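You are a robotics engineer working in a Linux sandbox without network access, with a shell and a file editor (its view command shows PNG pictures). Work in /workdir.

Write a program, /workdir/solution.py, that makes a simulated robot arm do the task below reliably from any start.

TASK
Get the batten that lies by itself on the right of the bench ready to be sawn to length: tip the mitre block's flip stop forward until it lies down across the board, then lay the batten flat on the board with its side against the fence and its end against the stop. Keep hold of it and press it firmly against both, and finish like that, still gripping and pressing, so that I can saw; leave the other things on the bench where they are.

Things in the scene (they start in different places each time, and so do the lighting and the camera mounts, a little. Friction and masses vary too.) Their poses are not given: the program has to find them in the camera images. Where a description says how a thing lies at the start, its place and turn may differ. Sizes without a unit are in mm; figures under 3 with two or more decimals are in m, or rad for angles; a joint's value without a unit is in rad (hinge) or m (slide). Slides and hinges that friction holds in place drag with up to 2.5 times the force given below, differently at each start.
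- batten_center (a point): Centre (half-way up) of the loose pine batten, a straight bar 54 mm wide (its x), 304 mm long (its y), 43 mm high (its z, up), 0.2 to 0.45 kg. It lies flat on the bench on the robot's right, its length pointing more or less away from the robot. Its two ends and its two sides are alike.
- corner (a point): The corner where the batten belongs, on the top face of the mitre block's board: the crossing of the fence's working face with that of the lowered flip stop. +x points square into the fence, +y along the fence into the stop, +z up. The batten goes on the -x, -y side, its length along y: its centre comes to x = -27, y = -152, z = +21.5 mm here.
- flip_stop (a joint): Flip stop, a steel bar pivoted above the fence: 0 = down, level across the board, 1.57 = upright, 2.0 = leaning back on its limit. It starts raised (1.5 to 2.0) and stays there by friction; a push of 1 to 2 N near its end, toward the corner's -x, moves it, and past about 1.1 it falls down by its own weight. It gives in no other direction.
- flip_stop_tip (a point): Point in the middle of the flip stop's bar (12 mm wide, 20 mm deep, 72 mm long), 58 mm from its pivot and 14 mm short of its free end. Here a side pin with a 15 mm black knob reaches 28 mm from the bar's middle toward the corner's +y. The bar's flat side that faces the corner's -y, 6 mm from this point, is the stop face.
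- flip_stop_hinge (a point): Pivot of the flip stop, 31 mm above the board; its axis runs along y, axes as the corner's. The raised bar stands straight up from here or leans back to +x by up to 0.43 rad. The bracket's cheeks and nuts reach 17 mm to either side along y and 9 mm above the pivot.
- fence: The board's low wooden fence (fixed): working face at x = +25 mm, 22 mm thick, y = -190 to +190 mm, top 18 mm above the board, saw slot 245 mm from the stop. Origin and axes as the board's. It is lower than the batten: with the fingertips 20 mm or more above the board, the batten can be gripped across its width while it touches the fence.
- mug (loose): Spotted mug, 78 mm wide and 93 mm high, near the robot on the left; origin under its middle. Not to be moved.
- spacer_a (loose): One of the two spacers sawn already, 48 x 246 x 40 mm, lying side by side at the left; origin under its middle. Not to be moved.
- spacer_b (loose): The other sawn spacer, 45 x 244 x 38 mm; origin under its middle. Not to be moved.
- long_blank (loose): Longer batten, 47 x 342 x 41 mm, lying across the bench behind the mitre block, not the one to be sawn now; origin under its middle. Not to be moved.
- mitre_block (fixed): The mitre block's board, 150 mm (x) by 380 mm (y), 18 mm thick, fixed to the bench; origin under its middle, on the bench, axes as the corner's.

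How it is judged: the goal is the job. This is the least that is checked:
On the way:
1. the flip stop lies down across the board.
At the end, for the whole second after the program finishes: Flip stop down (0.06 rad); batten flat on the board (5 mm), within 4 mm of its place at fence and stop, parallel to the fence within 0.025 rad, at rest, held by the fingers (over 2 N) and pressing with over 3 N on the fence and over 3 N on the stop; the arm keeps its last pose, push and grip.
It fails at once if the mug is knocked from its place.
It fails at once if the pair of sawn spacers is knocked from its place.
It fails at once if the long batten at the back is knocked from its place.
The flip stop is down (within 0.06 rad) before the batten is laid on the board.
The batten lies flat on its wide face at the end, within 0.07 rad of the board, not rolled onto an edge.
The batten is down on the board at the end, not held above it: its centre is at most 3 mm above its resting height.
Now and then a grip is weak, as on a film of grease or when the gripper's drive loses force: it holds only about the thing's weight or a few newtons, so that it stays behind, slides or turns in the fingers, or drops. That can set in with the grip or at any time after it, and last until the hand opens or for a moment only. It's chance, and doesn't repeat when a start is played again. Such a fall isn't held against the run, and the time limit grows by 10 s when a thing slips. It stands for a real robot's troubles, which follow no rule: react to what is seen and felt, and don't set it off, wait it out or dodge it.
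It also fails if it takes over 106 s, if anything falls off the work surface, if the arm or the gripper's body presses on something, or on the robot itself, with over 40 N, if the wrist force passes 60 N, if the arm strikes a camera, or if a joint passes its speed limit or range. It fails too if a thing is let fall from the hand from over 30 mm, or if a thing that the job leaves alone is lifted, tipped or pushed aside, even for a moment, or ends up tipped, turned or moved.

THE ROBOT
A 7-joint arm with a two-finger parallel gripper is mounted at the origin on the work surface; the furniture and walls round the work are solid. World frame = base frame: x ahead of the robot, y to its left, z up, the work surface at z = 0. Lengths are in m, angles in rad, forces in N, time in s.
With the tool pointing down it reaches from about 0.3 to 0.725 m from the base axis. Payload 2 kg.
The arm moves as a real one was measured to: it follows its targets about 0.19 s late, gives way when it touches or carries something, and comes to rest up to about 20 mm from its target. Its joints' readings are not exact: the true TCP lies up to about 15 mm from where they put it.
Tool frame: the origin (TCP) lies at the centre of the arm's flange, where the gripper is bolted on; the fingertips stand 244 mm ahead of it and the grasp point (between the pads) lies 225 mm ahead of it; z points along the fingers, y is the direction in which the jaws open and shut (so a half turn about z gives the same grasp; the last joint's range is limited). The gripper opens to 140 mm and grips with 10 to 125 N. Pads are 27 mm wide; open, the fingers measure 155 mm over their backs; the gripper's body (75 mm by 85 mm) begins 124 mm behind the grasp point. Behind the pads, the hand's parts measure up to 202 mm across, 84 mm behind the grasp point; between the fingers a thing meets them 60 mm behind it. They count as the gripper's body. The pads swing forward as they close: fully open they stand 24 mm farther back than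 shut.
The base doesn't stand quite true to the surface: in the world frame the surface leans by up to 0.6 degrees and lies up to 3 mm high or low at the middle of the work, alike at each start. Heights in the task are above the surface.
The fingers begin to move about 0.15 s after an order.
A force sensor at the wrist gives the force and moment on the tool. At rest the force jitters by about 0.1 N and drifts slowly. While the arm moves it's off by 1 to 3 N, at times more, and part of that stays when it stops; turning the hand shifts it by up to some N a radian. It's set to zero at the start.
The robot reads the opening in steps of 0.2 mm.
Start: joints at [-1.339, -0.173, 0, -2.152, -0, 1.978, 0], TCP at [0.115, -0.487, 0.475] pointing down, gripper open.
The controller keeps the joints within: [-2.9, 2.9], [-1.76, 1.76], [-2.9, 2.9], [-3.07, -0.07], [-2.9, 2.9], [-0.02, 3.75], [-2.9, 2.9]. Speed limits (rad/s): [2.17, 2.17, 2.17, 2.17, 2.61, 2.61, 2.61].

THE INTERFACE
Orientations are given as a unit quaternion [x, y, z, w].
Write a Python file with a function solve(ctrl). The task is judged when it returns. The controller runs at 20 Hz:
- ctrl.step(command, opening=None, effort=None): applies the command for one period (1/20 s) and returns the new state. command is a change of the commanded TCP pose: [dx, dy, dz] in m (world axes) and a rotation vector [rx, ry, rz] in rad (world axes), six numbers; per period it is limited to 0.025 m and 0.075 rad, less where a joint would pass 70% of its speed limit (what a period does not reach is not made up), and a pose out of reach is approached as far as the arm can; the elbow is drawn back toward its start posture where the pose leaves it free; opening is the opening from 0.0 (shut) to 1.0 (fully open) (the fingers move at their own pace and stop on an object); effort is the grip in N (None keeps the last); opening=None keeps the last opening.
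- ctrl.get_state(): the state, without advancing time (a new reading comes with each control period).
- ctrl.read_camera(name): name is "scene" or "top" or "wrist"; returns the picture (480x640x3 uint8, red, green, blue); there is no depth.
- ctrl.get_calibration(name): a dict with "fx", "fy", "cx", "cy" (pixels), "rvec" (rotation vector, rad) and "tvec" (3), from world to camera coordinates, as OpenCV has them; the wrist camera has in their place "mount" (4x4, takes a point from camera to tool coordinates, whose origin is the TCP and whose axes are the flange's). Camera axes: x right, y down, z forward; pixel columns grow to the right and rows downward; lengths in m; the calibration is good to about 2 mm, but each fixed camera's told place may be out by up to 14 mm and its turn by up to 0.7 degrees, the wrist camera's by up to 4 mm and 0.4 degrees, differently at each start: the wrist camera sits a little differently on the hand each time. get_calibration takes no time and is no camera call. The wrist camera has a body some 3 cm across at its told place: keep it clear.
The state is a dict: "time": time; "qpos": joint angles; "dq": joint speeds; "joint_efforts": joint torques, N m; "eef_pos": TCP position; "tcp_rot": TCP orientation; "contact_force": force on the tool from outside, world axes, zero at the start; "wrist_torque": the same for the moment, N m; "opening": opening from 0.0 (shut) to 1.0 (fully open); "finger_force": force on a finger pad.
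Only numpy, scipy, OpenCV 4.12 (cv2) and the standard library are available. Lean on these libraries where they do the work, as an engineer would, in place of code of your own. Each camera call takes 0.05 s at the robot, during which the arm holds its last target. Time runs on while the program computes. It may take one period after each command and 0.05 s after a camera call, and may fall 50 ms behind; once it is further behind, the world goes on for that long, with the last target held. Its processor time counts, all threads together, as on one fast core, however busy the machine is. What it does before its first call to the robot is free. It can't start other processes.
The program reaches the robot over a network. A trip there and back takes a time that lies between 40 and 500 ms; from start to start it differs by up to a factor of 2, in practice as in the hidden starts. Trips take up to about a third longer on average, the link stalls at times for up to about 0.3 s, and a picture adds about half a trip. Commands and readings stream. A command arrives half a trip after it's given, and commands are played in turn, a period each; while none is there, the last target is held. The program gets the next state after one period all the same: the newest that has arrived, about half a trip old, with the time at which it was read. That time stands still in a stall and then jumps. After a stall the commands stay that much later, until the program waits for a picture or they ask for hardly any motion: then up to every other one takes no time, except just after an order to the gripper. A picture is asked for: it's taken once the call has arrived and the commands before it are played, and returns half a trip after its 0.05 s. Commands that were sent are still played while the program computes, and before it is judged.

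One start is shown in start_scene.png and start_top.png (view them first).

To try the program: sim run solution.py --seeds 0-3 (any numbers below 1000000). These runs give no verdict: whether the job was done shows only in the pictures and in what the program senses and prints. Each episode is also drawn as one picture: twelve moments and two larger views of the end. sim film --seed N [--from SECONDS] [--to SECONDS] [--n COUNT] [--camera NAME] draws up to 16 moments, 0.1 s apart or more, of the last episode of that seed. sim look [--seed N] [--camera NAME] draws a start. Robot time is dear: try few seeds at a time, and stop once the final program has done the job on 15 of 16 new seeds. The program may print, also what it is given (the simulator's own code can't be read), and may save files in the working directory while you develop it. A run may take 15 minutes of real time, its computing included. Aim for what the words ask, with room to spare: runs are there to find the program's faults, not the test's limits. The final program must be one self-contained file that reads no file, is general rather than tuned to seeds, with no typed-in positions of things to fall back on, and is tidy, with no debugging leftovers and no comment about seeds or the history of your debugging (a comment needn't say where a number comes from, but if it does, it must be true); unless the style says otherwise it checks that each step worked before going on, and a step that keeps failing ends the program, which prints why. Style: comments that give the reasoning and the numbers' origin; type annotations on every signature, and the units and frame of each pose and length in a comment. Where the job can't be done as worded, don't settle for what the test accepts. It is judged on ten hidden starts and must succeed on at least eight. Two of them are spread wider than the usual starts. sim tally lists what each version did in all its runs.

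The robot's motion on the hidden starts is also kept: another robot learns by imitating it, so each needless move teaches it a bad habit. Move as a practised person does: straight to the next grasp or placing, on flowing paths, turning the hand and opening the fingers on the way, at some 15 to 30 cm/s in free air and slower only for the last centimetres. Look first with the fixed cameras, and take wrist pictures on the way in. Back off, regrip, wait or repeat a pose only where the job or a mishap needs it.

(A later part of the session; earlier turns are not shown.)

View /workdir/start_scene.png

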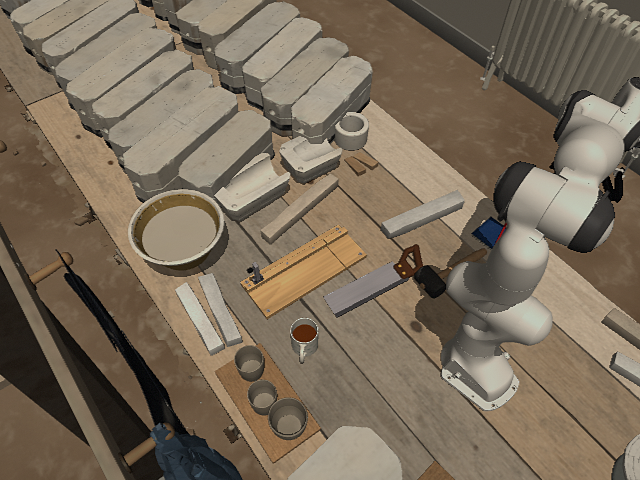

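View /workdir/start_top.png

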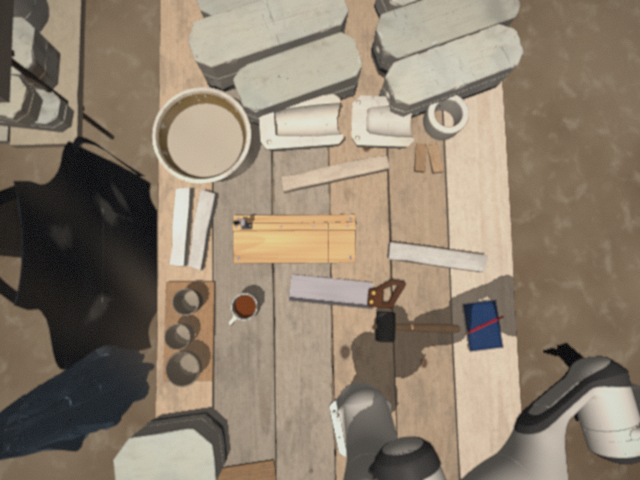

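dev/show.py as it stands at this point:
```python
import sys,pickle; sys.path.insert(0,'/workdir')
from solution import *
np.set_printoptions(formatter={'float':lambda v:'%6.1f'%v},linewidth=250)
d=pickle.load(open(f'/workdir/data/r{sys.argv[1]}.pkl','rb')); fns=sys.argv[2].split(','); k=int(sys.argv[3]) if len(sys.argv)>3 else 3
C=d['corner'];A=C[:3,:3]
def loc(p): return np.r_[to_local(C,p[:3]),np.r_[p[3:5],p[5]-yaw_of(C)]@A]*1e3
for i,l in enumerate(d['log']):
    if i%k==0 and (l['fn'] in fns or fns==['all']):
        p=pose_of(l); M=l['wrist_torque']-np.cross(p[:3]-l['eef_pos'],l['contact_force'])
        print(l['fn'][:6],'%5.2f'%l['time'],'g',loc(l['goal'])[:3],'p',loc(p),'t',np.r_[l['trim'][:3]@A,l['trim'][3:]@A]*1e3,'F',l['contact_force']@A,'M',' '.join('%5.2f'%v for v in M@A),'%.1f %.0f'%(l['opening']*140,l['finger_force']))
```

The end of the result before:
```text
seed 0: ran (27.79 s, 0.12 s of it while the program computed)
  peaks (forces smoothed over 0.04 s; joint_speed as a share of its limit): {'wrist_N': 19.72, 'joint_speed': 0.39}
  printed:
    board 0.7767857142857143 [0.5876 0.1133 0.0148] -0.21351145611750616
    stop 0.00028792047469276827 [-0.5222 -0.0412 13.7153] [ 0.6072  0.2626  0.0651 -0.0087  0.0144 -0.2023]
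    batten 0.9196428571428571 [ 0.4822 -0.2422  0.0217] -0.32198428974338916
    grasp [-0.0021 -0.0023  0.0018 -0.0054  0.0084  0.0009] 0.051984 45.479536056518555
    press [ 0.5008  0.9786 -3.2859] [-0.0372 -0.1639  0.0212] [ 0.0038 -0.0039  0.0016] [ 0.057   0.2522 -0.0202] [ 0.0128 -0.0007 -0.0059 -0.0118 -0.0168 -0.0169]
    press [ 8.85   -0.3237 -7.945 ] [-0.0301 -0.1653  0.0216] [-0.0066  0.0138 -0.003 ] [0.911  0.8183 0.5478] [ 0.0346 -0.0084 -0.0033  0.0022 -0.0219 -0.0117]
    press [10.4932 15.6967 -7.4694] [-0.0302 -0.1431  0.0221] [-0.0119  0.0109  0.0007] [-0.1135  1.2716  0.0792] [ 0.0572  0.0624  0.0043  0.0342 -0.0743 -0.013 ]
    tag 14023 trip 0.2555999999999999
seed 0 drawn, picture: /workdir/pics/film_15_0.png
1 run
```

View /workdir/pics/film_15_0.png

```bash
cd /workdir; python3 dev/show.py 14023 all 3
```

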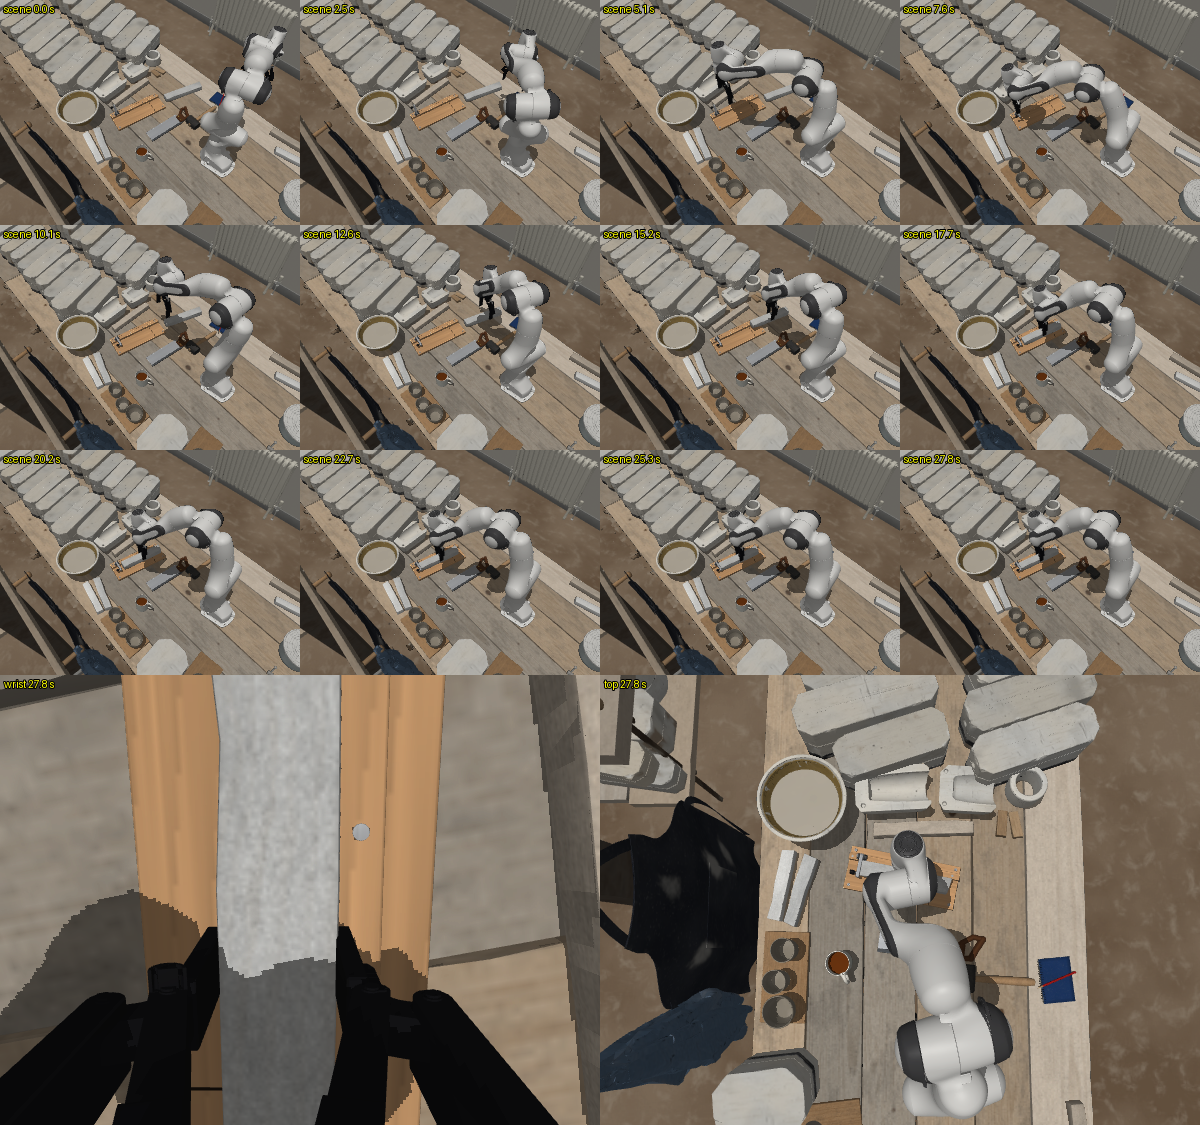

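```text
locate  0.88 g [-360.1 -825.8  205.2] p [-360.2 -825.9  205.2    3.3    1.6  445.3] t [  -0.0    0.0   -0.0    0.0    0.0   -0.0] F [  -0.0    0.0    0.1] M -0.00 -0.01  0.00 140.0 0
locate  1.03 g [-357.7 -820.0  205.2] p [-360.2 -825.9  205.2    3.2    1.5  445.3] t [   0.0    0.0    0.0    0.0   -0.0   -0.0] F [   0.1    0.0    0.1] M -0.01  0.02  0.01 140.0 0
locate  1.19 g [-348.1 -797.6  205.1] p [-360.2 -825.9  205.2    3.2    1.5  445.3] t [   0.0    0.0    0.0    0.0    0.0   -0.0] F [  -0.1   -0.1    0.1] M  0.03 -0.01  0.00 140.0 0
locate  1.35 g [-332.6 -761.6  204.9] p [-360.2 -825.9  205.2    3.3    1.6  445.3] t [   0.0    0.0    0.0    0.0    0.0   -0.0] F [   0.2   -0.2    0.2] M  0.05  0.05 -0.00 140.0 0
locate  1.51 g [-316.0 -723.0  204.6] p [-359.0 -823.5  203.5    6.3    3.3  448.8] t [   0.1    0.1    0.0   -0.0   -0.0   -0.1] F [  -0.5   -0.7   -0.0] M  0.04 -0.04  0.00 140.0 0
locate  1.65 g [-299.5 -684.4  204.4] p [-350.4 -809.2  200.2   13.2    7.6  443.5] t [   0.2    0.4    0.1   -0.3   -0.2   -0.6] F [  -0.8   -0.8   -0.0] M -0.00 -0.09 -0.00 140.0 0
locate  1.79 g [-282.9 -645.8  204.2] p [-332.7 -780.7  199.2   16.5    8.6  430.0] t [   0.2    0.7    0.2   -0.5   -0.3   -0.9] F [  -1.0   -0.7   -0.7] M  0.04 -0.23 -0.00 140.0 0
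locate  1.93 g [-266.3 -607.2  204.0] p [-313.5 -746.6  200.6   13.6    6.7  413.9] t [   0.2    1.0    0.3   -0.6   -0.4   -1.3] F [   0.9    0.2   -0.2] M -0.10  0.19  0.00 140.0 0
locate  2.11 g [-249.8 -568.6  203.8] p [-290.2 -697.0  202.5    6.5    2.7  387.6] t [   0.1    1.2    0.3   -0.8   -0.4   -1.7] F [   0.0    0.3    0.0] M -0.06 -0.04 -0.00 140.0 0
locate  2.25 g [-233.2 -530.0  203.6] p [-274.8 -658.5  202.8    4.4    1.4  365.2] t [  -0.0    1.4    0.4   -0.8   -0.4   -2.1] F [   0.1   -0.1    0.5] M  0.01  0.03 -0.00 140.0 0
locate  2.40 g [-216.6 -491.4  203.4] p [-258.9 -618.4  202.7    3.1    0.7  340.8] t [  -0.1    1.6    0.4   -0.8   -0.4   -2.5] F [   0.0   -0.0   -0.6] M  0.02 -0.01 -0.01 140.0 0
locate  2.53 g [-200.1 -452.8  203.1] p [-244.7 -582.9  202.4    1.6    0.2  319.2] t [  -0.2    1.7    0.4   -0.8   -0.4   -2.9] F [  -1.5   -0.6    0.3] M  0.14 -0.38 -0.00 140.0 0
locate  2.70 g [-183.5 -414.2  202.9] p [-227.0 -538.9  202.2   -0.9   -0.9  292.1] t [  -0.3    1.8    0.4   -0.8   -0.4   -3.3] F [  -0.0    0.4   -0.9] M -0.08 -0.04 -0.01 140.0 0
locate  2.85 g [-166.9 -375.6  202.7] p [-211.3 -499.6  201.9   -3.7   -2.5  267.6] t [  -0.4    1.9    0.4   -0.7   -0.4   -3.6] F [   0.9   -0.9    0.5] M  0.22  0.13 -0.00 140.0 0
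locate  3.01 g [-150.4 -337.1  202.5] p [-198.8 -457.9  198.9   -5.5    1.1  240.9] t [  -0.4    2.0    0.5   -0.7   -0.3   -4.0] F [  -0.3   -1.2   -0.3] M  0.33 -0.13 -0.00 140.0 0
locate  3.16 g [-133.8 -298.5  202.3] p [-188.5 -420.0  198.4  -13.2    1.6  214.9] t [  -0.4    2.1    0.5   -0.5   -0.4   -4.3] F [   0.0   -0.3   -0.9] M  0.11 -0.04  0.00 140.0 0
locate  3.28 g [-117.2 -259.9  202.1] p [-178.6 -389.1  200.2  -21.2   -0.5  193.9] t [  -0.3    2.2    0.6   -0.3   -0.4   -4.6] F [   0.5   -0.2   -0.2] M  0.12  0.09 -0.01 140.0 0
locate  3.45 g [-100.7 -221.3  201.9] p [-164.0 -347.0  201.8  -25.6   -0.4  165.9] t [  -0.2    2.3    0.6    0.0   -0.3   -4.9] F [  -0.0   -0.2    0.7] M  0.12 -0.05 -0.00 140.0 0
locate  3.58 g [ -84.1 -182.7  201.6] p [-150.0 -311.0  201.9  -17.9   -3.0  142.0] t [   0.0    2.5    0.6    0.4   -0.3   -5.2] F [   0.7   -0.2   -0.2] M  0.14  0.08 -0.00 140.0 0
locate  3.75 g [ -67.5 -144.1  201.4] p [-132.7 -268.1  201.7  -14.2   -3.7  113.9] t [   0.2    2.6    0.6    0.6   -0.3   -5.4] F [   0.6   -0.2   -0.7] M  0.11  0.06 -0.00 140.0 0
locate  3.90 g [ -51.1 -105.7  201.2] p [-117.0 -231.8  201.8  -19.7   -4.5   90.7] t [   0.4    2.7    0.6    0.8   -0.2   -5.6] F [   1.0   -0.6   -1.0] M  0.23  0.15 -0.01 140.0 0
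locate  4.05 g [ -37.3  -73.7  201.0] p [-100.9 -195.4  202.2  -25.8   -6.7   68.6] t [   0.6    2.8    0.6    1.1   -0.1   -5.8] F [   0.8   -0.2   -0.3] M  0.15  0.13 -0.01 140.0 0
locate  4.21 g [ -30.7  -58.4  200.9] p [ -81.2 -155.4  203.2  -26.4  -16.9   46.1] t [   0.9    3.0    0.6    1.5   -0.0   -6.0] F [   1.5   -0.3    0.0] M  0.18  0.31 -0.00 140.0 0
locate  4.36 g [ -29.8  -56.1  200.9] p [ -61.2 -114.4  203.5  -16.2  -29.7   26.1] t [   1.1    3.2    0.6    1.8    0.3   -6.3] F [   1.0   -0.0   -0.8] M  0.14  0.14  0.00 140.0 0
locate  4.50 g [ -29.8  -56.1  200.9] p [ -47.7  -79.9  202.5   -3.3  -26.0    8.6] t [   1.3    3.4    0.5    2.1    0.9   -6.8] F [   1.2    0.9   -0.2] M -0.01  0.19  0.00 140.0 0
lower_  5.10 g [ -29.1  -55.7  200.5] p [ -28.9  -55.1  195.7    3.6   -6.6  -15.3] t [   1.3    3.3    1.3    1.5    1.9   -8.5] F [   0.7   -0.2   -0.3] M  0.10  0.06  0.01 140.0 0
lower_  5.22 g [ -20.4  -50.6  195.2] p [ -28.9  -54.6  196.1    3.1   -7.0  -14.5] t [   1.1    3.1    2.3    0.8    3.2  -10.8] F [   0.7   -0.3   -0.1] M  0.12  0.08  0.00 140.0 0
lower_  5.39 g [   3.0  -37.0  180.9] p [ -28.7  -54.9  196.1    2.5   -7.1  -14.9] t [   0.9    2.8    3.3    0.2    4.6  -13.2] F [   0.6   -0.2   -0.1] M  0.10  0.05 -0.00 140.0 0
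lower_  5.55 g [  34.3  -18.8  161.7] p [ -26.7  -56.0  196.2   -1.5  -10.1  -17.4] t [   0.7    2.7    4.1   -0.0    6.0  -15.1] F [   0.9   -0.4    0.0] M  0.13  0.12  0.00 107.2 0
lower_  5.70 g [  61.4   -3.0  142.4] p [ -22.2  -53.7  194.8   -2.2  -12.9  -18.5] t [   0.8    2.9    4.3    0.3    6.6  -15.7] F [   0.3   -0.9    0.2] M  0.21  0.04 -0.00 69.8 0
lower_  5.83 g [  74.4    4.8  123.7] p [ -10.6  -45.0  188.6    5.8  -16.4  -16.2] t [   1.1    3.1    4.1    0.6    6.4  -15.8] F [   0.3   -0.8    0.5] M  0.19  0.13  0.00 36.5 0
lower_  6.00 g [  76.0    6.0  105.6] p [  18.9  -27.8  170.7   22.1  -36.7   -8.8] t [   1.5    3.3    3.8    0.8    6.1  -15.8] F [   1.6    0.6    1.0] M -0.13  0.35  0.00 0.2 0
lower_  6.14 g [  74.2    6.0   88.8] p [  43.6  -12.6  148.5   36.1  -48.8   -7.4] t [   2.1    3.7    3.5    1.1    5.5  -15.7] F [   1.2    0.2    0.7] M -0.04  0.19  0.00 0.0 0
lower_  6.29 g [  66.2    6.0   78.5] p [  59.6   -1.5  123.7   45.1  -52.5  -10.1] t [   3.0    4.1    3.1    1.5    4.1  -15.4] F [   1.3   -0.4    0.3] M  0.11  0.22  0.01 0.0 0
lower_  6.45 g [  50.8    6.0   75.8] p [  66.0    2.7  101.9   43.8  -54.5  -10.7] t [   3.9    4.5    2.8    1.8    2.1  -14.8] F [   0.9    0.2   -0.6] M -0.06  0.20  0.00 0.0 0
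lower_  6.59 g [  32.9    6.0   75.7] p [  68.3    3.6   88.3   38.2  -56.9   -9.6] t [   4.5    4.7    2.5    2.3   -0.1  -14.0] F [   1.0   -0.3   -0.5] M  0.05  0.21  0.01 0.0 0
lower_  6.75 g [  14.9    6.0   75.7] p [  66.0    4.5   78.3   28.9  -55.2   -4.8] t [   4.6    4.9    2.2    3.3   -1.9  -13.3] F [   1.1   -0.8    0.2] M  0.09  0.24  0.03 0.0 0
lower_  6.89 g [  -2.7    6.0   74.3] p [  57.0    8.5   71.9   24.2  -43.1    1.2] t [   4.1    4.9    2.2    4.0   -2.9  -13.1] F [   1.6   -0.4    0.6] M  0.09  0.30  0.03 0.0 0
lower_  7.05 g [ -19.0    6.0   68.8] p [  43.8   12.2   69.1   16.9  -31.1    9.0] t [   3.2    4.7    2.6    4.4   -3.4  -13.3] F [   3.2   -1.1    1.3] M  0.10  0.13  0.03 -0.0 1
lower_  7.20 g [ -31.5    6.0   60.5] p [  31.0   12.6   72.3    9.4  -24.3   11.6] t [   2.1    4.3    2.9    4.5   -3.5  -13.9] F [   2.8   -0.9    1.7] M -0.05  0.13  0.03 -0.0 1
lower_  7.34 g [ -37.7    6.0   52.5] p [  15.2   12.5   73.9    2.0  -13.3   12.2] t [   0.6    3.9    3.0    4.5   -2.9  -14.6] F [   3.3   -1.1    2.2] M  0.11  0.23  0.02 -0.0 1
lower_  7.49 g [ -39.7    6.0   45.4] p [  -3.8   12.5   69.8   -5.7   -1.4   13.1] t [  -0.9    3.4    2.9    4.7   -2.5  -15.5] F [   1.7   -0.2    1.2] M -0.05 -0.00  0.01 -0.0 0
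lower_  7.62 g [ -40.7    6.0   40.5] p [ -18.0   13.0   61.2   -8.1    4.8   13.4] t [  -2.5    2.9    2.6    5.3   -2.7  -16.6] F [   1.2    0.1   -0.1] M  0.08  0.07  0.00 -0.0 0
lower_  7.79 g [ -41.0    6.0   38.8] p [ -32.3   12.1   48.9  -10.8   11.2   13.1] t [  -4.0    2.0    2.4    6.4   -3.6  -18.2] F [   0.6    0.5   -0.3] M -0.01  0.07  0.00 -0.0 0
lower_  7.95 g [ -41.0    6.0   37.7] p [ -37.5   10.0   41.0  -11.5   12.2   11.2] t [  -4.7    1.2    2.6    8.1   -5.4  -20.1] F [   0.6   -0.6   13.5] M  0.23 -0.01 -0.02 0.0 9
locate  8.09 g [ -41.0    6.0   40.5] p [ -38.4    9.4   41.2   -8.3    7.8    7.3] t [  -5.1    0.5    2.7   10.0   -7.3  -21.9] F [   0.9    0.5    3.6] M  0.14  0.13 -0.00 -0.0 2
locate  8.25 g [ -41.0    5.8   58.1] p [ -38.6    9.4   41.2   -4.3    1.6    3.8] t [  -5.6   -0.1    2.3   11.4   -8.4  -23.1] F [   1.5    0.2    3.7] M  0.24  0.09 -0.00 0.0 2
locate  8.39 g [ -41.4   -0.3   88.8] p [ -38.9    9.5   41.2   -1.1   -1.7    0.0] t [  -6.1   -0.8    1.7   12.1   -8.5  -23.6] F [  -3.6   -0.5    8.7] M  0.39  1.10  0.12 2.3 4
locate  8.54 g [ -43.1  -24.1  111.2] p [ -46.9    8.3   42.7   -3.6    7.8   -2.5] t [  -5.8   -1.3    1.3   12.2   -9.3  -23.3] F [   0.6    0.3   -0.6] M  0.04  0.09 -0.00 39.0 0
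locate  8.70 g [ -45.8  -62.4  122.0] p [ -42.5    6.6   50.0   -0.3   -2.8   -9.1] t [  -5.5   -1.4    1.6   12.4   -9.6  -23.1] F [   1.2   -0.1   -1.2] M  0.16  0.13 -0.00 78.7 0
locate  8.82 g [ -48.6 -103.4  130.6] p [ -39.5    2.7   68.2    3.5  -11.6  -20.9] t [  -5.5   -1.5    2.2   12.4   -9.4  -22.8] F [   0.7    0.8   -1.9] M -0.04  0.10  0.00 109.9 0
locate  8.99 g [ -51.5 -144.4  139.2] p [ -36.3  -15.2  100.4    2.6  -21.9  -39.2] t [  -5.6   -1.8    2.8   12.3   -9.1  -22.3] F [   1.0    0.9    1.7] M  0.04  0.15 -0.01 140.0 0
locate  9.15 g [ -54.3 -185.4  147.8] p [ -35.5  -51.9  119.4   -0.0  -25.4  -51.8] t [  -5.7   -2.2    3.0   12.3   -8.7  -21.8] F [   1.4    1.1    1.0] M -0.08  0.28 -0.01 140.0 0
locate  9.29 g [ -57.2 -226.4  156.3] p [ -36.3  -95.0  127.5   -4.7  -21.6  -64.8] t [  -5.9   -2.5    3.0   12.3   -8.3  -21.4] F [   1.9   -0.1   -0.8] M  0.11  0.36 -0.01 140.0 0
locate  9.43 g [ -60.1 -267.4  164.9] p [ -38.4 -135.7  134.1   -8.0  -18.3  -76.5] t [  -6.1   -2.8    3.1   12.4   -8.0  -20.9] F [   1.1    0.0    0.6] M  0.06  0.18 -0.01 140.0 0
locate  9.60 g [ -62.9 -308.4  173.5] p [ -43.0 -186.4  144.2  -11.1  -15.8  -90.2] t [  -6.3   -3.2    3.3   12.5   -7.7  -20.5] F [   2.3   -0.6    0.8] M  0.23  0.47 -0.01 140.0 0
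locate  9.75 g [ -65.8 -349.5  182.1] p [ -47.5 -228.2  153.4  -11.9  -14.4 -101.9] t [  -6.5   -3.4    3.4   12.7   -7.5  -20.0] F [   1.2   -1.4   -0.0] M  0.33  0.18 -0.01 140.0 0
locate  9.89 g [ -68.6 -390.5  190.7] p [ -51.9 -262.9  161.1   -9.7  -12.8 -112.1] t [  -6.6   -3.6    3.5   12.9   -7.3  -19.6] F [   0.3   -0.2   -0.2] M  0.15 -0.02  0.00 140.0 0
locate 10.04 g [ -71.4 -430.1  198.9] p [ -56.3 -301.3  169.2   -5.1  -10.2 -123.8] t [  -6.8   -3.9    3.6   13.0   -7.1  -19.1] F [   1.1    1.0   -0.4] M -0.12  0.17 -0.00 140.0 0
locate 10.20 g [ -73.4 -458.2  204.8] p [ -60.4 -344.4  178.5    1.9   -8.9 -137.8] t [  -6.9   -4.2    3.7   13.1   -7.0  -18.7] F [   0.8    0.3   -0.9] M -0.01  0.08 -0.00 140.0 0
locate 10.34 g [ -74.0 -467.9  206.9] p [ -64.2 -382.8  186.8    8.9   -9.7 -150.3] t [  -7.0   -4.5    3.8   13.0   -6.8  -18.2] F [   1.3   -0.6   -0.4] M  0.18  0.19  0.01 140.0 0
locate 10.48 g [ -74.1 -468.6  207.0] p [ -69.3 -420.1  193.3   14.2  -11.8 -161.5] t [  -7.1   -4.9    3.9   12.8   -6.6  -17.6] F [   1.8   -0.6    0.4] M  0.11  0.34  0.02 140.0 0
locate 10.64 g [ -74.1 -468.6  207.0] p [ -75.2 -454.3  198.7   17.8  -14.3 -171.9] t [  -7.1   -5.5    4.2   12.2   -6.1  -16.2] F [   1.8   -2.7   -0.0] M  0.48  0.35  0.01 140.0 0
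grasp 11.27 g [ -73.7 -469.3  204.3] p [ -77.6 -470.4  203.0   16.7  -15.2 -171.6] t [  -6.4   -5.2    5.0    8.8   -3.1   -9.1] F [   1.2   -0.3   -0.3] M  0.09  0.20  0.01 140.0 0
grasp 11.40 g [ -71.3 -474.0  187.5] p [ -77.7 -470.6  203.0   16.6  -15.2 -171.7] t [  -5.7   -4.8    5.8    5.4   -0.0   -2.1] F [   1.0   -0.5   -0.1] M  0.13  0.17  0.01 140.0 0
grasp 11.56 g [ -66.3 -483.5  153.4] p [ -77.8 -470.6  203.1   16.2  -14.8 -169.6] t [  -5.0   -4.4    6.6    2.1    3.0    4.9] F [   1.1   -0.5   -0.1] M  0.12  0.18  0.00 140.0 0
grasp 11.70 g [ -60.6 -494.6  113.6] p [ -77.8 -470.7  202.9   14.9  -14.1 -163.1] t [  -4.4   -4.1    7.0   -0.3    5.2    9.8] F [   1.1   -0.2    0.5] M  0.09  0.18  0.00 140.0 0
grasp 11.86 g [ -55.6 -504.2   76.7] p [ -78.8 -474.5  193.7   12.6   -1.9 -152.5] t [  -4.1   -4.2    6.8   -1.1    5.8   11.1] F [   0.5   -0.2    2.0] M  0.12  0.09  0.00 140.0 0
grasp 12.02 g [ -53.1 -509.0   49.2] p [ -73.8 -485.5  163.5    3.3    3.4 -138.4] t [  -3.9   -4.2    6.3   -1.3    5.8   11.6] F [   1.3   -1.0    0.5] M  0.27  0.20 -0.00 140.0 0
grasp 12.14 g [ -52.7 -509.8   30.0] p [ -69.7 -496.9  129.0   -7.5   10.8 -126.6] t [  -3.7   -4.2    5.9   -1.3    5.7   11.8] F [   1.9   -0.5   -0.4] M  0.17  0.32 -0.00 140.0 0
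grasp 12.31 g [ -52.7 -509.8   15.5] p [ -66.0 -509.6   84.7  -16.2   22.2 -116.2] t [  -3.5   -4.2    5.4   -1.0    5.4   11.9] F [   1.5   -0.5   -0.7] M  0.16  0.21 -0.01 140.0 0
grasp 12.46 g [ -52.7 -509.8    6.0] p [ -63.5 -515.5   55.7  -18.3   26.5 -111.8] t [  -3.1   -4.1    4.9   -0.5    4.6   12.1] F [   0.8   -0.4   -0.5] M  0.13  0.01  0.00 140.0 0
grasp 12.61 g [ -52.7 -509.8    0.9] p [ -62.0 -516.8   35.8  -18.9   27.4 -109.7] t [  -2.5   -3.7    4.1    0.6    3.0   12.2] F [   1.1    0.1   -0.4] M  0.05  0.07  0.00 140.0 0
grasp 12.76 g [ -52.7 -509.8   -0.8] p [ -61.3 -516.3   21.7  -18.8   26.6 -108.6] t [  -1.7   -3.1    3.1    2.3    0.6   12.3] F [   1.1   -0.1   -0.0] M  0.12  0.09  0.00 140.0 0
grasp 12.92 g [ -52.7 -509.8   -0.9] p [ -60.8 -515.9   11.5  -18.2   25.6 -108.0] t [  -0.6   -2.3    2.0    4.7   -2.8   12.3] F [   1.2   -0.7   -0.5] M  0.24  0.13 -0.02 140.0 0
grasp 13.06 g [ -52.7 -509.8   -0.9] p [ -60.1 -515.7    5.8  -17.2   24.2 -107.8] t [   0.8   -1.2    0.8    7.8   -7.1   12.2] F [   1.5   -0.3   -0.2] M  0.14  0.18 -0.01 140.0 0
grasp 13.20 g [ -52.7 -509.8   -0.9] p [ -59.2 -515.3    3.1  -15.6   22.0 -107.9] t [   2.2   -0.1   -0.2   11.1  -11.8   12.1] F [   1.2   -0.3    0.0] M  0.14  0.14 -0.01 140.0 0
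grasp 13.35 g [ -52.7 -509.8   -0.9] p [ -57.7 -514.5    2.2  -13.1   18.0 -107.9] t [   3.4    1.0   -1.0   14.1  -15.9   11.9] F [   1.1   -0.6   -0.2] M  0.19  0.11 -0.00 126.1 0
grasp 13.51 g [ -52.7 -509.8   -0.9] p [ -56.2 -513.3    1.4   -9.7   13.0 -108.0] t [   4.2    1.8   -1.5   16.4  -19.1   11.8] F [   0.7   -0.1   -0.1] M  0.09  0.03 -0.01 86.4 0
grasp 13.65 g [ -52.7 -509.8   -0.9] p [ -54.3 -512.5    0.9   -7.0    7.0 -107.6] t [   4.9    2.5   -1.9   18.1  -21.4   11.7] F [  -9.4    0.7   28.4] M  0.36  1.12  0.27 52.0 45
carry 13.81 g [ -52.7 -509.8    0.3] p [ -52.9 -511.9    1.3   -4.5    2.2 -107.7] t [   5.0    2.9   -2.4   19.4  -22.2   11.6] F [   0.2   -0.4    5.1] M -0.03  0.52  0.01 50.8 73
carry 13.96 g [ -52.7 -509.8    7.9] p [ -52.9 -511.9    1.3   -3.2    1.9 -107.8] t [   5.0    3.4   -2.8   20.2  -22.6   11.4] F [  -0.4   -0.4    7.3] M -0.08  0.62  0.00 50.8 73
carry 14.12 g [ -52.7 -509.8   23.2] p [ -52.9 -511.9    1.3   -2.0    1.5 -107.8] t [   5.1    3.8   -3.2   20.8  -23.0   11.3] F [  -0.3   -0.6    7.4] M -0.15  0.75  0.01 50.8 73
carry 14.27 g [ -52.6 -507.3   40.1] p [ -52.8 -511.9    1.4   -0.9    1.2 -108.1] t [   5.1    4.2   -3.5   21.1  -23.3   11.2] F [   0.1   -1.0    4.3] M -0.25  0.49  0.02 50.8 73
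carry 14.39 g [ -52.3 -490.7   51.4] p [ -52.6 -511.8    1.7   -0.2    0.4 -108.3] t [   5.1    4.5   -3.2   21.2  -23.4   11.1] F [   0.8   -0.8   -0.4] M -0.28  0.29 -0.02 50.8 72
carry 14.55 g [ -51.6 -455.9   55.3] p [ -49.9 -510.6    5.9   -0.2   -7.5 -106.1] t [   5.1    4.6   -2.0   21.2  -23.2   11.1] F [   1.1   -0.5   -3.2] M  0.12  0.16 -0.00 50.8 72
carry 14.68 g [ -50.7 -414.2   56.4] p [ -47.5 -507.7   15.8    1.2  -15.3 -101.6] t [   4.8    4.7   -0.3   21.2  -22.5   10.8] F [   1.0   -0.8   -3.1] M  0.10  0.14 -0.00 50.8 72
carry 14.85 g [ -49.8 -372.2   57.4] p [ -44.9 -494.0   32.2    7.6  -21.3  -81.8] t [   4.5    4.9    0.9   21.0  -21.7   10.4] F [   0.5   -2.0   -2.4] M  0.25  0.09  0.01 50.8 72
carry 15.01 g [ -49.0 -330.2   58.4] p [ -39.8 -461.9   43.0   15.2  -25.7  -65.0] t [   4.4    5.3    1.3   20.8  -21.2   10.0] F [   1.0   -2.5   -1.9] M  0.36  0.14  0.02 50.8 72
carry 15.16 g [ -48.1 -288.2   59.4] p [ -36.9 -415.6   46.3   22.2  -25.4  -49.2] t [   4.2    5.5    1.4   20.5  -20.8    9.7] F [   0.6   -0.4   -2.4] M  0.02  0.03  0.00 50.8 72
carry 15.32 g [ -47.2 -246.3   60.3] p [ -37.1 -364.5   47.3   28.8  -22.7  -33.5] t [   4.0    5.7    1.6   20.2  -20.4    9.3] F [   0.6    0.4   -2.6] M -0.02  0.08  0.00 50.8 72
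carry 15.47 g [ -45.9 -208.2   59.5] p [ -39.5 -321.3   47.8   33.7  -20.8  -21.1] t [   3.8    5.8    1.8   19.7  -20.1    9.0] F [   1.1   -0.2   -2.4] M  0.03  0.15  0.01 50.8 72
carry 15.62 g [ -43.3 -182.7   52.8] p [ -44.2 -281.3   48.6   34.0  -19.9   -8.5] t [   3.7    5.9    1.9   19.2  -19.8    8.7] F [   2.5   -0.4   -2.0] M  0.01  0.51  0.03 50.8 72
carry 15.77 g [ -40.0 -170.8   41.6] p [ -48.2 -241.3   53.1   32.5  -22.5    4.9] t [   3.6    6.0    2.1   18.7  -19.5    8.3] F [   1.0   -0.3   -2.3] M  0.04  0.20  0.01 50.8 72
carry 15.92 g [ -38.3 -166.5   31.9] p [ -49.7 -203.7   56.7   31.8  -26.3   17.4] t [   3.7    6.2    2.2   18.0  -19.0    7.9] F [   1.3    1.2   -2.2] M -0.18  0.28  0.01 50.8 72
carry 16.04 g [ -38.0 -165.8   26.6] p [ -49.3 -180.5   54.0   31.2  -26.3   24.1] t [   3.9    6.4    2.2   16.7  -17.9    7.0] F [   1.3    0.7   -1.3] M  0.02  0.26  0.01 50.8 72
carry 16.21 g [ -38.0 -165.8   24.9] p [ -49.3 -166.0   42.4   26.8  -12.9   26.4] t [   4.5    6.4    1.8   14.5  -16.3    5.1] F [   1.0    0.2   -2.3] M  0.06  0.15  0.00 50.8 72
press 16.37 g [ -38.0 -165.8   24.8] p [ -49.4 -162.6   30.1   22.7    2.8   25.1] t [   6.0    6.0    1.0   11.1  -15.4    1.5] F [   0.8   -0.4   -2.5] M  0.14  0.10  0.00 50.8 72
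press 16.51 g [ -38.0 -165.8   24.8] p [ -48.2 -162.6   23.2   20.8    8.7   23.1] t [   7.4    5.6    0.1    8.4  -15.9   -1.5] F [   0.7    0.7   -0.5] M -0.39  0.13 -0.03 50.8 72
press 16.67 g [ -38.0 -165.8   24.8] p [ -45.4 -162.6   23.5   18.1    5.0   19.0] t [   9.0    5.0   -0.8    4.9  -17.3   -5.3] F [   0.6    0.2   -1.4] M -0.13  0.04 -0.02 50.8 72
press 16.80 g [ -38.0 -165.8   24.8] p [ -44.2 -162.7   23.1   16.8    4.1   17.5] t [  10.3    4.4   -2.0    1.7  -18.1   -8.7] F [   0.6    0.2   -1.3] M -0.14  0.09 -0.03 50.8 72
press 16.94 g [ -38.0 -165.8   24.8] p [ -42.7 -162.8   22.5   14.5    3.0   13.8] t [  11.3    3.9   -3.0   -1.1  -18.8  -11.6] F [   0.4   -0.2   -0.7] M -0.15  0.11 -0.07 50.8 72
press 17.10 g [ -38.0 -165.8   24.8] p [ -41.0 -163.0   22.1   11.7    1.2   10.0] t [  12.1    3.3   -3.9   -3.6  -19.2  -13.8] F [   0.7    0.3   -0.1] M -0.22  0.15 -0.05 50.8 72
press 17.27 g [ -38.0 -165.8   24.8] p [ -39.5 -163.3   21.4    8.5   -0.1    6.1] t [  12.5    2.8   -4.7   -5.5  -19.4  -15.4] F [   0.4    0.1    0.0] M -0.22  0.17 -0.06 50.8 73
press 17.39 g [ -38.0 -165.8   24.8] p [ -38.4 -163.6   21.1    6.3   -1.5    3.6] t [  12.7    2.4   -5.3   -6.9  -19.3  -16.3] F [   0.8   -0.2    0.5] M -0.15  0.30 -0.06 50.8 72
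press 17.56 g [ -38.0 -165.8   24.8] p [ -37.2 -163.9   21.2    4.6   -3.0    1.6] t [  12.7    2.0   -5.9   -7.9  -18.9  -16.9] F [  -0.1   -0.5    1.0] M  0.00  0.26 -0.02 50.8 73
press 17.70 g [ -38.0 -165.8   24.8] p [ -36.5 -164.1   21.2    3.3   -4.0    0.7] t [  15.0    1.7   -6.5   -8.7  -18.3  -17.1] F [  -0.4   -0.3    1.6] M  0.03  0.31 -0.01 50.8 73
press 17.85 g [ -38.0 -165.8   24.8] p [ -36.2 -164.2   21.2    2.1   -4.8    0.3] t [  17.2    1.4   -6.9   -9.2  -17.5  -17.2] F [  -0.6    0.2    1.7] M  0.04  0.32  0.00 50.8 73
press 18.02 g [ -38.0 -165.8   24.8] p [ -35.9 -164.3   21.3    0.9   -5.5    0.1] t [  19.3    1.1   -7.3   -9.5  -16.6  -17.2] F [  -0.9    0.1    2.2] M  0.13  0.32 -0.00 50.8 73
press 18.13 g [ -38.0 -165.8   24.8] p [ -34.7 -164.5   21.3    0.3   -6.6   -0.5] t [  21.5    0.8   -7.5   -9.6  -15.6  -17.2] F [  -0.7    0.2    2.9] M  0.13  0.40  0.01 50.8 73
press 18.31 g [ -38.0 -165.8   24.8] p [ -31.6 -164.9   21.4    0.0   -9.1   -2.5] t [  23.6    0.6   -7.7   -9.6  -14.2  -17.0] F [  -0.5   -0.4    3.5] M  0.25  0.51  0.02 50.8 73
press 18.46 g [ -38.0 -165.8   24.8] p [ -30.9 -165.0   21.4   -1.1   -8.5   -2.7] t [  25.5    0.4   -7.4   -9.6  -12.6  -16.5] F [  -2.7   -0.7    4.9] M  0.30  0.79  0.25 50.8 73
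press 18.62 g [ -38.0 -165.8   24.8] p [ -30.8 -165.0   21.3   -2.8   -6.5   -2.4] t [  27.1    0.2   -7.1   -9.3  -11.1  -16.0] F [  -3.4   -0.7    5.3] M  0.38  0.83  0.36 50.8 73
press 18.77 g [ -38.0 -165.8   24.8] p [ -30.6 -165.0   21.3   -4.9   -2.9   -2.4] t [  28.7    0.1   -6.7   -8.7  -10.1  -15.6] F [  -4.2   -0.5    5.3] M  0.48  0.88  0.43 50.8 73
press 18.92 g [ -38.0 -165.8   24.8] p [ -30.4 -165.1   21.2   -6.9    0.8   -2.3] t [  30.0   -0.0   -6.3   -7.7   -9.8  -15.2] F [  -5.5   -0.6    5.3] M  0.56  0.68  0.44 50.8 73
press 19.05 g [ -38.0 -165.8   24.8] p [ -30.4 -165.2   21.3   -8.3    3.1   -2.2] t [  31.0   -0.2   -5.9   -6.4  -10.1  -14.8] F [  -5.6   -0.5    5.3] M  0.70  0.79  0.42 50.8 73
press 19.22 g [ -38.0 -165.8   24.8] p [ -30.3 -165.3   21.4  -10.1    6.2   -2.2] t [  32.0   -0.3   -5.5   -4.8  -10.8  -14.4] F [  -6.5    0.1    5.4] M  0.71  0.79  0.42 50.8 73
press 19.36 g [ -38.0 -165.8   24.8] p [ -30.2 -165.3   21.5  -11.3    8.4   -2.1] t [  32.8   -0.4   -5.2   -2.9  -12.0  -14.0] F [  -7.3   -0.0    5.0] M  0.86  0.78  0.42 50.8 73
press 19.50 g [ -38.0 -165.8   24.8] p [ -30.2 -165.3   21.5  -12.1    9.8   -2.2] t [  33.5   -0.5   -4.8   -0.8  -13.7  -13.6] F [  -7.4    0.2    5.4] M  0.88  0.85  0.44 50.8 73
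press 19.65 g [ -38.0 -165.8   24.8] p [ -30.2 -165.3   21.6  -12.3   10.7   -2.9] t [  34.1   -0.6   -4.4    1.4  -15.5  -13.1] F [  -7.5    0.3    5.4] M  0.86  0.91  0.58 50.8 73
press 19.82 g [ -38.0 -165.8   24.8] p [ -30.2 -165.3   21.6  -11.5   11.2   -3.0] t [  34.7   -0.7   -4.0    3.6  -17.4  -12.6] F [  -7.8    0.3    5.5] M  0.85  0.91  0.57 50.8 73
press 19.97 g [ -38.0 -165.8   24.8] p [ -30.1 -165.3   21.6  -10.2   11.7   -3.0] t [  35.3   -0.8   -3.6    5.6  -19.5  -12.1] F [  -7.9    0.4    5.7] M  0.79  0.98  0.56 50.8 73
press 20.12 g [ -38.0 -165.8   24.8] p [ -30.1 -165.3   21.6   -8.9   12.2   -3.0] t [  35.8    0.7   -3.1    7.3  -21.6  -11.6] F [  -8.4    0.7    5.9] M  0.68  0.92  0.55 50.8 73
press 20.25 g [ -38.0 -165.8   24.8] p [ -30.1 -165.3   21.6   -7.8   12.6   -3.0] t [  36.2    5.2   -2.6    8.9  -23.8  -11.0] F [  -8.5    0.8    5.9] M  0.61  0.97  0.53 50.8 73
press 20.41 g [ -38.0 -165.8   24.8] p [ -30.1 -165.3   21.6   -6.7   13.0   -3.0] t [  36.6    9.7   -2.1   10.2  -26.1  -10.5] F [  -8.8    1.0    6.2] M  0.54  0.95  0.52 50.8 73
press 20.56 g [ -38.0 -165.8   24.8] p [ -30.1 -165.2   21.7   -6.5   13.0   -2.7] t [  37.0   14.2   -1.6   11.4  -28.5  -10.0] F [  -8.4   -0.4    5.7] M  0.48  1.03  0.47 50.8 73
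press 20.72 g [ -38.0 -165.8   24.8] p [ -30.1 -165.1   21.7   -7.2   12.7   -2.2] t [  37.4   18.4   -1.1   12.6  -30.8   -9.5] F [  -8.4   -2.0    5.6] M  0.36  1.04  0.39 50.8 73
press 20.85 g [ -38.0 -165.8   24.8] p [ -30.1 -165.0   21.7   -8.0   12.3   -1.7] t [  37.8   22.3   -0.7   13.9  -33.1   -9.1] F [  -8.5   -3.5    5.5] M  0.30  1.05  0.32 50.8 73
press 21.01 g [ -38.0 -165.8   24.8] p [ -30.1 -164.8   21.7   -8.9   12.0   -1.0] t [  38.3   25.8   -0.3   15.4  -35.3   -8.9] F [  -8.4   -4.5    4.5] M  0.22  1.00  0.23 50.8 73
press 21.17 g [ -38.0 -165.8   24.8] p [ -30.1 -163.4   21.7   -9.2   11.4    1.5] t [  38.7   29.2   -0.1   17.1  -37.4   -8.8] F [  -8.4   -4.5    4.7] M  0.20  1.05 -0.22 50.8 73
press 21.32 g [ -38.0 -165.8   24.8] p [ -30.1 -160.8   21.8   -9.0   10.6    1.8] t [  39.2   32.6    0.1   18.7  -39.4   -9.1] F [  -9.0   -4.2    4.0] M  0.13  0.94 -0.26 50.8 73
press 21.47 g [ -38.0 -165.8   24.8] p [ -30.2 -157.4   21.8   -8.5    9.7    1.8] t [  39.5   36.1    0.2   20.3  -41.3   -9.4] F [  -8.7   -4.5    3.9] M  0.21  1.00 -0.27 50.8 73
press 21.61 g [ -38.0 -165.8   24.8] p [ -30.2 -154.2   21.8   -7.8    8.9    1.8] t [  39.9   39.5    0.3   21.8  -43.0   -9.7] F [  -8.6   -4.4    3.7] M  0.12  1.05 -0.28 50.8 73
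press 21.75 g [ -38.0 -165.8   24.8] p [ -30.2 -151.2   21.8   -7.1    8.2    1.7] t [  40.2   43.0    0.3   23.2  -44.5  -10.0] F [  -8.7   -3.8    3.8] M -0.04  1.04 -0.26 50.8 73
press 21.92 g [ -38.0 -165.8   24.8] p [ -30.3 -147.7   21.8   -6.3    7.3    1.7] t [  40.6   46.5    0.4   24.4  -46.0  -10.4] F [  -8.8   -4.6    4.7] M  0.09  1.06 -0.26 50.8 73
press 22.06 g [ -38.0 -165.8   24.8] p [ -30.3 -144.7   21.8   -5.7    6.5    1.7] t [  40.9   49.9    0.6   25.5  -47.2  -10.7] F [  -9.0   -4.6    4.3] M  0.05  1.06 -0.26 50.8 73
press 22.15 g [ -38.0 -165.8   24.8] p [ -30.3 -143.7   21.9   -5.9    6.4    1.0] t [  41.2   52.9    0.9   26.5  -48.4  -10.9] F [ -10.2   -5.2    4.9] M  0.19  1.18 -0.10 50.8 73
press 22.36 g [ -38.0 -165.8   24.8] p [ -30.3 -143.6   21.9   -7.0    6.6    1.2] t [  41.2   52.9    0.9   26.5  -48.4  -10.9] F [  -9.7   -7.9    5.0] M -0.17  1.05 -0.14 50.8 73
press 22.51 g [ -38.0 -165.8   24.8] p [ -30.3 -143.5   21.9   -8.2    7.3    1.2] t [  41.3   55.4    1.2   27.9  -49.6  -11.1] F [  -9.7   -8.6    5.1] M -0.18  1.08 -0.11 50.8 73
press 22.65 g [ -38.0 -165.8   24.8] p [ -30.3 -143.5   21.9   -8.8    7.8    1.2] t [  41.4   57.9    1.5   29.4  -51.0  -11.4] F [  -9.6   -9.5    5.0] M -0.13  1.10 -0.08 50.8 73
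press 22.81 g [ -38.0 -165.8   24.8] p [ -30.3 -143.5   21.9   -9.7    8.5    1.1] t [  41.6   60.1    1.8   31.0  -52.4  -11.6] F [  -9.8   -9.9    5.0] M -0.14  1.08 -0.07 50.8 73
press 22.97 g [ -38.0 -165.8   24.8] p [ -30.3 -143.4   22.0  -10.3    8.6    1.1] t [  41.7   62.3    2.1   32.8  -54.0  -11.8] F [  -9.7  -10.7    4.9] M -0.13  1.10 -0.05 50.8 73
press 23.11 g [ -38.0 -165.8   24.8] p [ -30.2 -143.4   22.0  -11.0    8.8    1.0] t [  41.9   64.3    2.4   34.7  -55.5  -12.0] F [  -9.6  -11.5    5.0] M -0.20  1.12 -0.02 50.8 73
press 23.27 g [ -38.0 -165.8   24.8] p [ -30.3 -143.3   22.0  -11.8    9.0    0.9] t [  42.0   66.1    2.7   36.7  -57.1  -12.1] F [  -9.6  -12.3    4.9] M -0.25  1.13  0.00 50.8 73
press 23.41 g [ -38.0 -165.8   24.8] p [ -30.2 -143.3   22.0  -12.3    8.9    0.9] t [  42.1   67.7    3.0   38.9  -58.7  -12.3] F [  -9.8  -13.0    5.1] M -0.29  1.10  0.03 50.8 73
press 23.56 g [ -38.0 -165.8   24.8] p [ -30.2 -143.2   22.0  -12.8    8.7    0.9] t [  42.2   69.2    3.3   41.1  -60.3  -12.5] F [  -9.6  -13.6    4.9] M -0.30  1.19  0.05 50.8 73
press 23.70 g [ -38.0 -165.8   24.8] p [ -30.2 -143.2   22.1  -13.2    8.6    0.8] t [  42.4   70.5    3.6   43.5  -61.9  -12.6] F [  -9.6  -14.4    5.3] M -0.31  1.20  0.06 50.8 73
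press 23.85 g [ -38.0 -165.8   24.8] p [ -30.2 -143.2   22.1  -13.6    8.4    0.8] t [  42.5   71.7    3.9   45.9  -63.4  -12.8] F [  -9.6  -14.7    4.9] M -0.35  1.20  0.08 50.8 73
press 24.01 g [ -38.0 -165.8   24.8] p [ -30.2 -143.1   22.1  -13.9    8.2    0.7] t [  42.7   72.8    4.2   48.3  -64.9  -12.9] F [  -9.8  -15.4    5.1] M -0.33  1.14  0.08 50.8 73
solve 24.06 g [ -38.0 -165.8   24.8] p [ -30.2 -143.1   22.1  -14.0    8.2    0.7] t [  42.7   73.1    4.3   49.2  -65.4  -13.0] F [  -9.5  -15.4    4.7] M -0.35  1.20  0.08 50.8 73
solve 24.31 g [ -38.0 -165.8   24.8] p [ -30.2 -143.1   22.1  -14.3    8.0    0.7] t [  42.7   73.1    4.3   49.2  -65.4  -13.0] F [  -9.5  -15.9    4.6] M -0.36  1.19  0.08 50.8 73
solve 24.45 g [ -38.0 -165.8   24.8] p [ -30.2 -143.1   22.1  -14.5    7.9    0.8] t [  42.7   73.1    4.3   49.2  -65.4  -13.0] F [  -9.3  -16.2    4.6] M -0.38  1.23  0.08 50.8 73
solve 24.60 g [ -38.0 -165.8   24.8] p [ -30.3 -143.0   22.1  -14.6    7.9    0.8] t [  42.7   73.1    4.3   49.2  -65.4  -13.0] F [  -9.3  -16.1    4.7] M -0.41  1.23  0.07 50.8 73
solve 24.77 g [ -38.0 -165.8   24.8] p [ -30.2 -143.1   22.1  -14.8    7.8    0.8] t [  42.7   73.1    4.3   49.2  -65.4  -13.0] F [  -9.5  -16.2    4.6] M -0.37  1.20  0.07 50.8 73
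solve 24.92 g [ -38.0 -165.8   24.8] p [ -30.2 -143.1   22.1  -15.1    7.7    0.9] t [  42.7   73.1    4.3   49.2  -65.4  -13.0] F [  -9.6  -16.1    4.7] M -0.37  1.20  0.06 50.8 73
solve 25.06 g [ -38.0 -165.8   24.8] p [ -30.2 -143.1   22.1  -15.4    7.5    0.9] t [  42.7   73.1    4.3   49.2  -65.4  -13.0] F [  -9.5  -16.2    4.9] M -0.34  1.24  0.06 50.8 73
```

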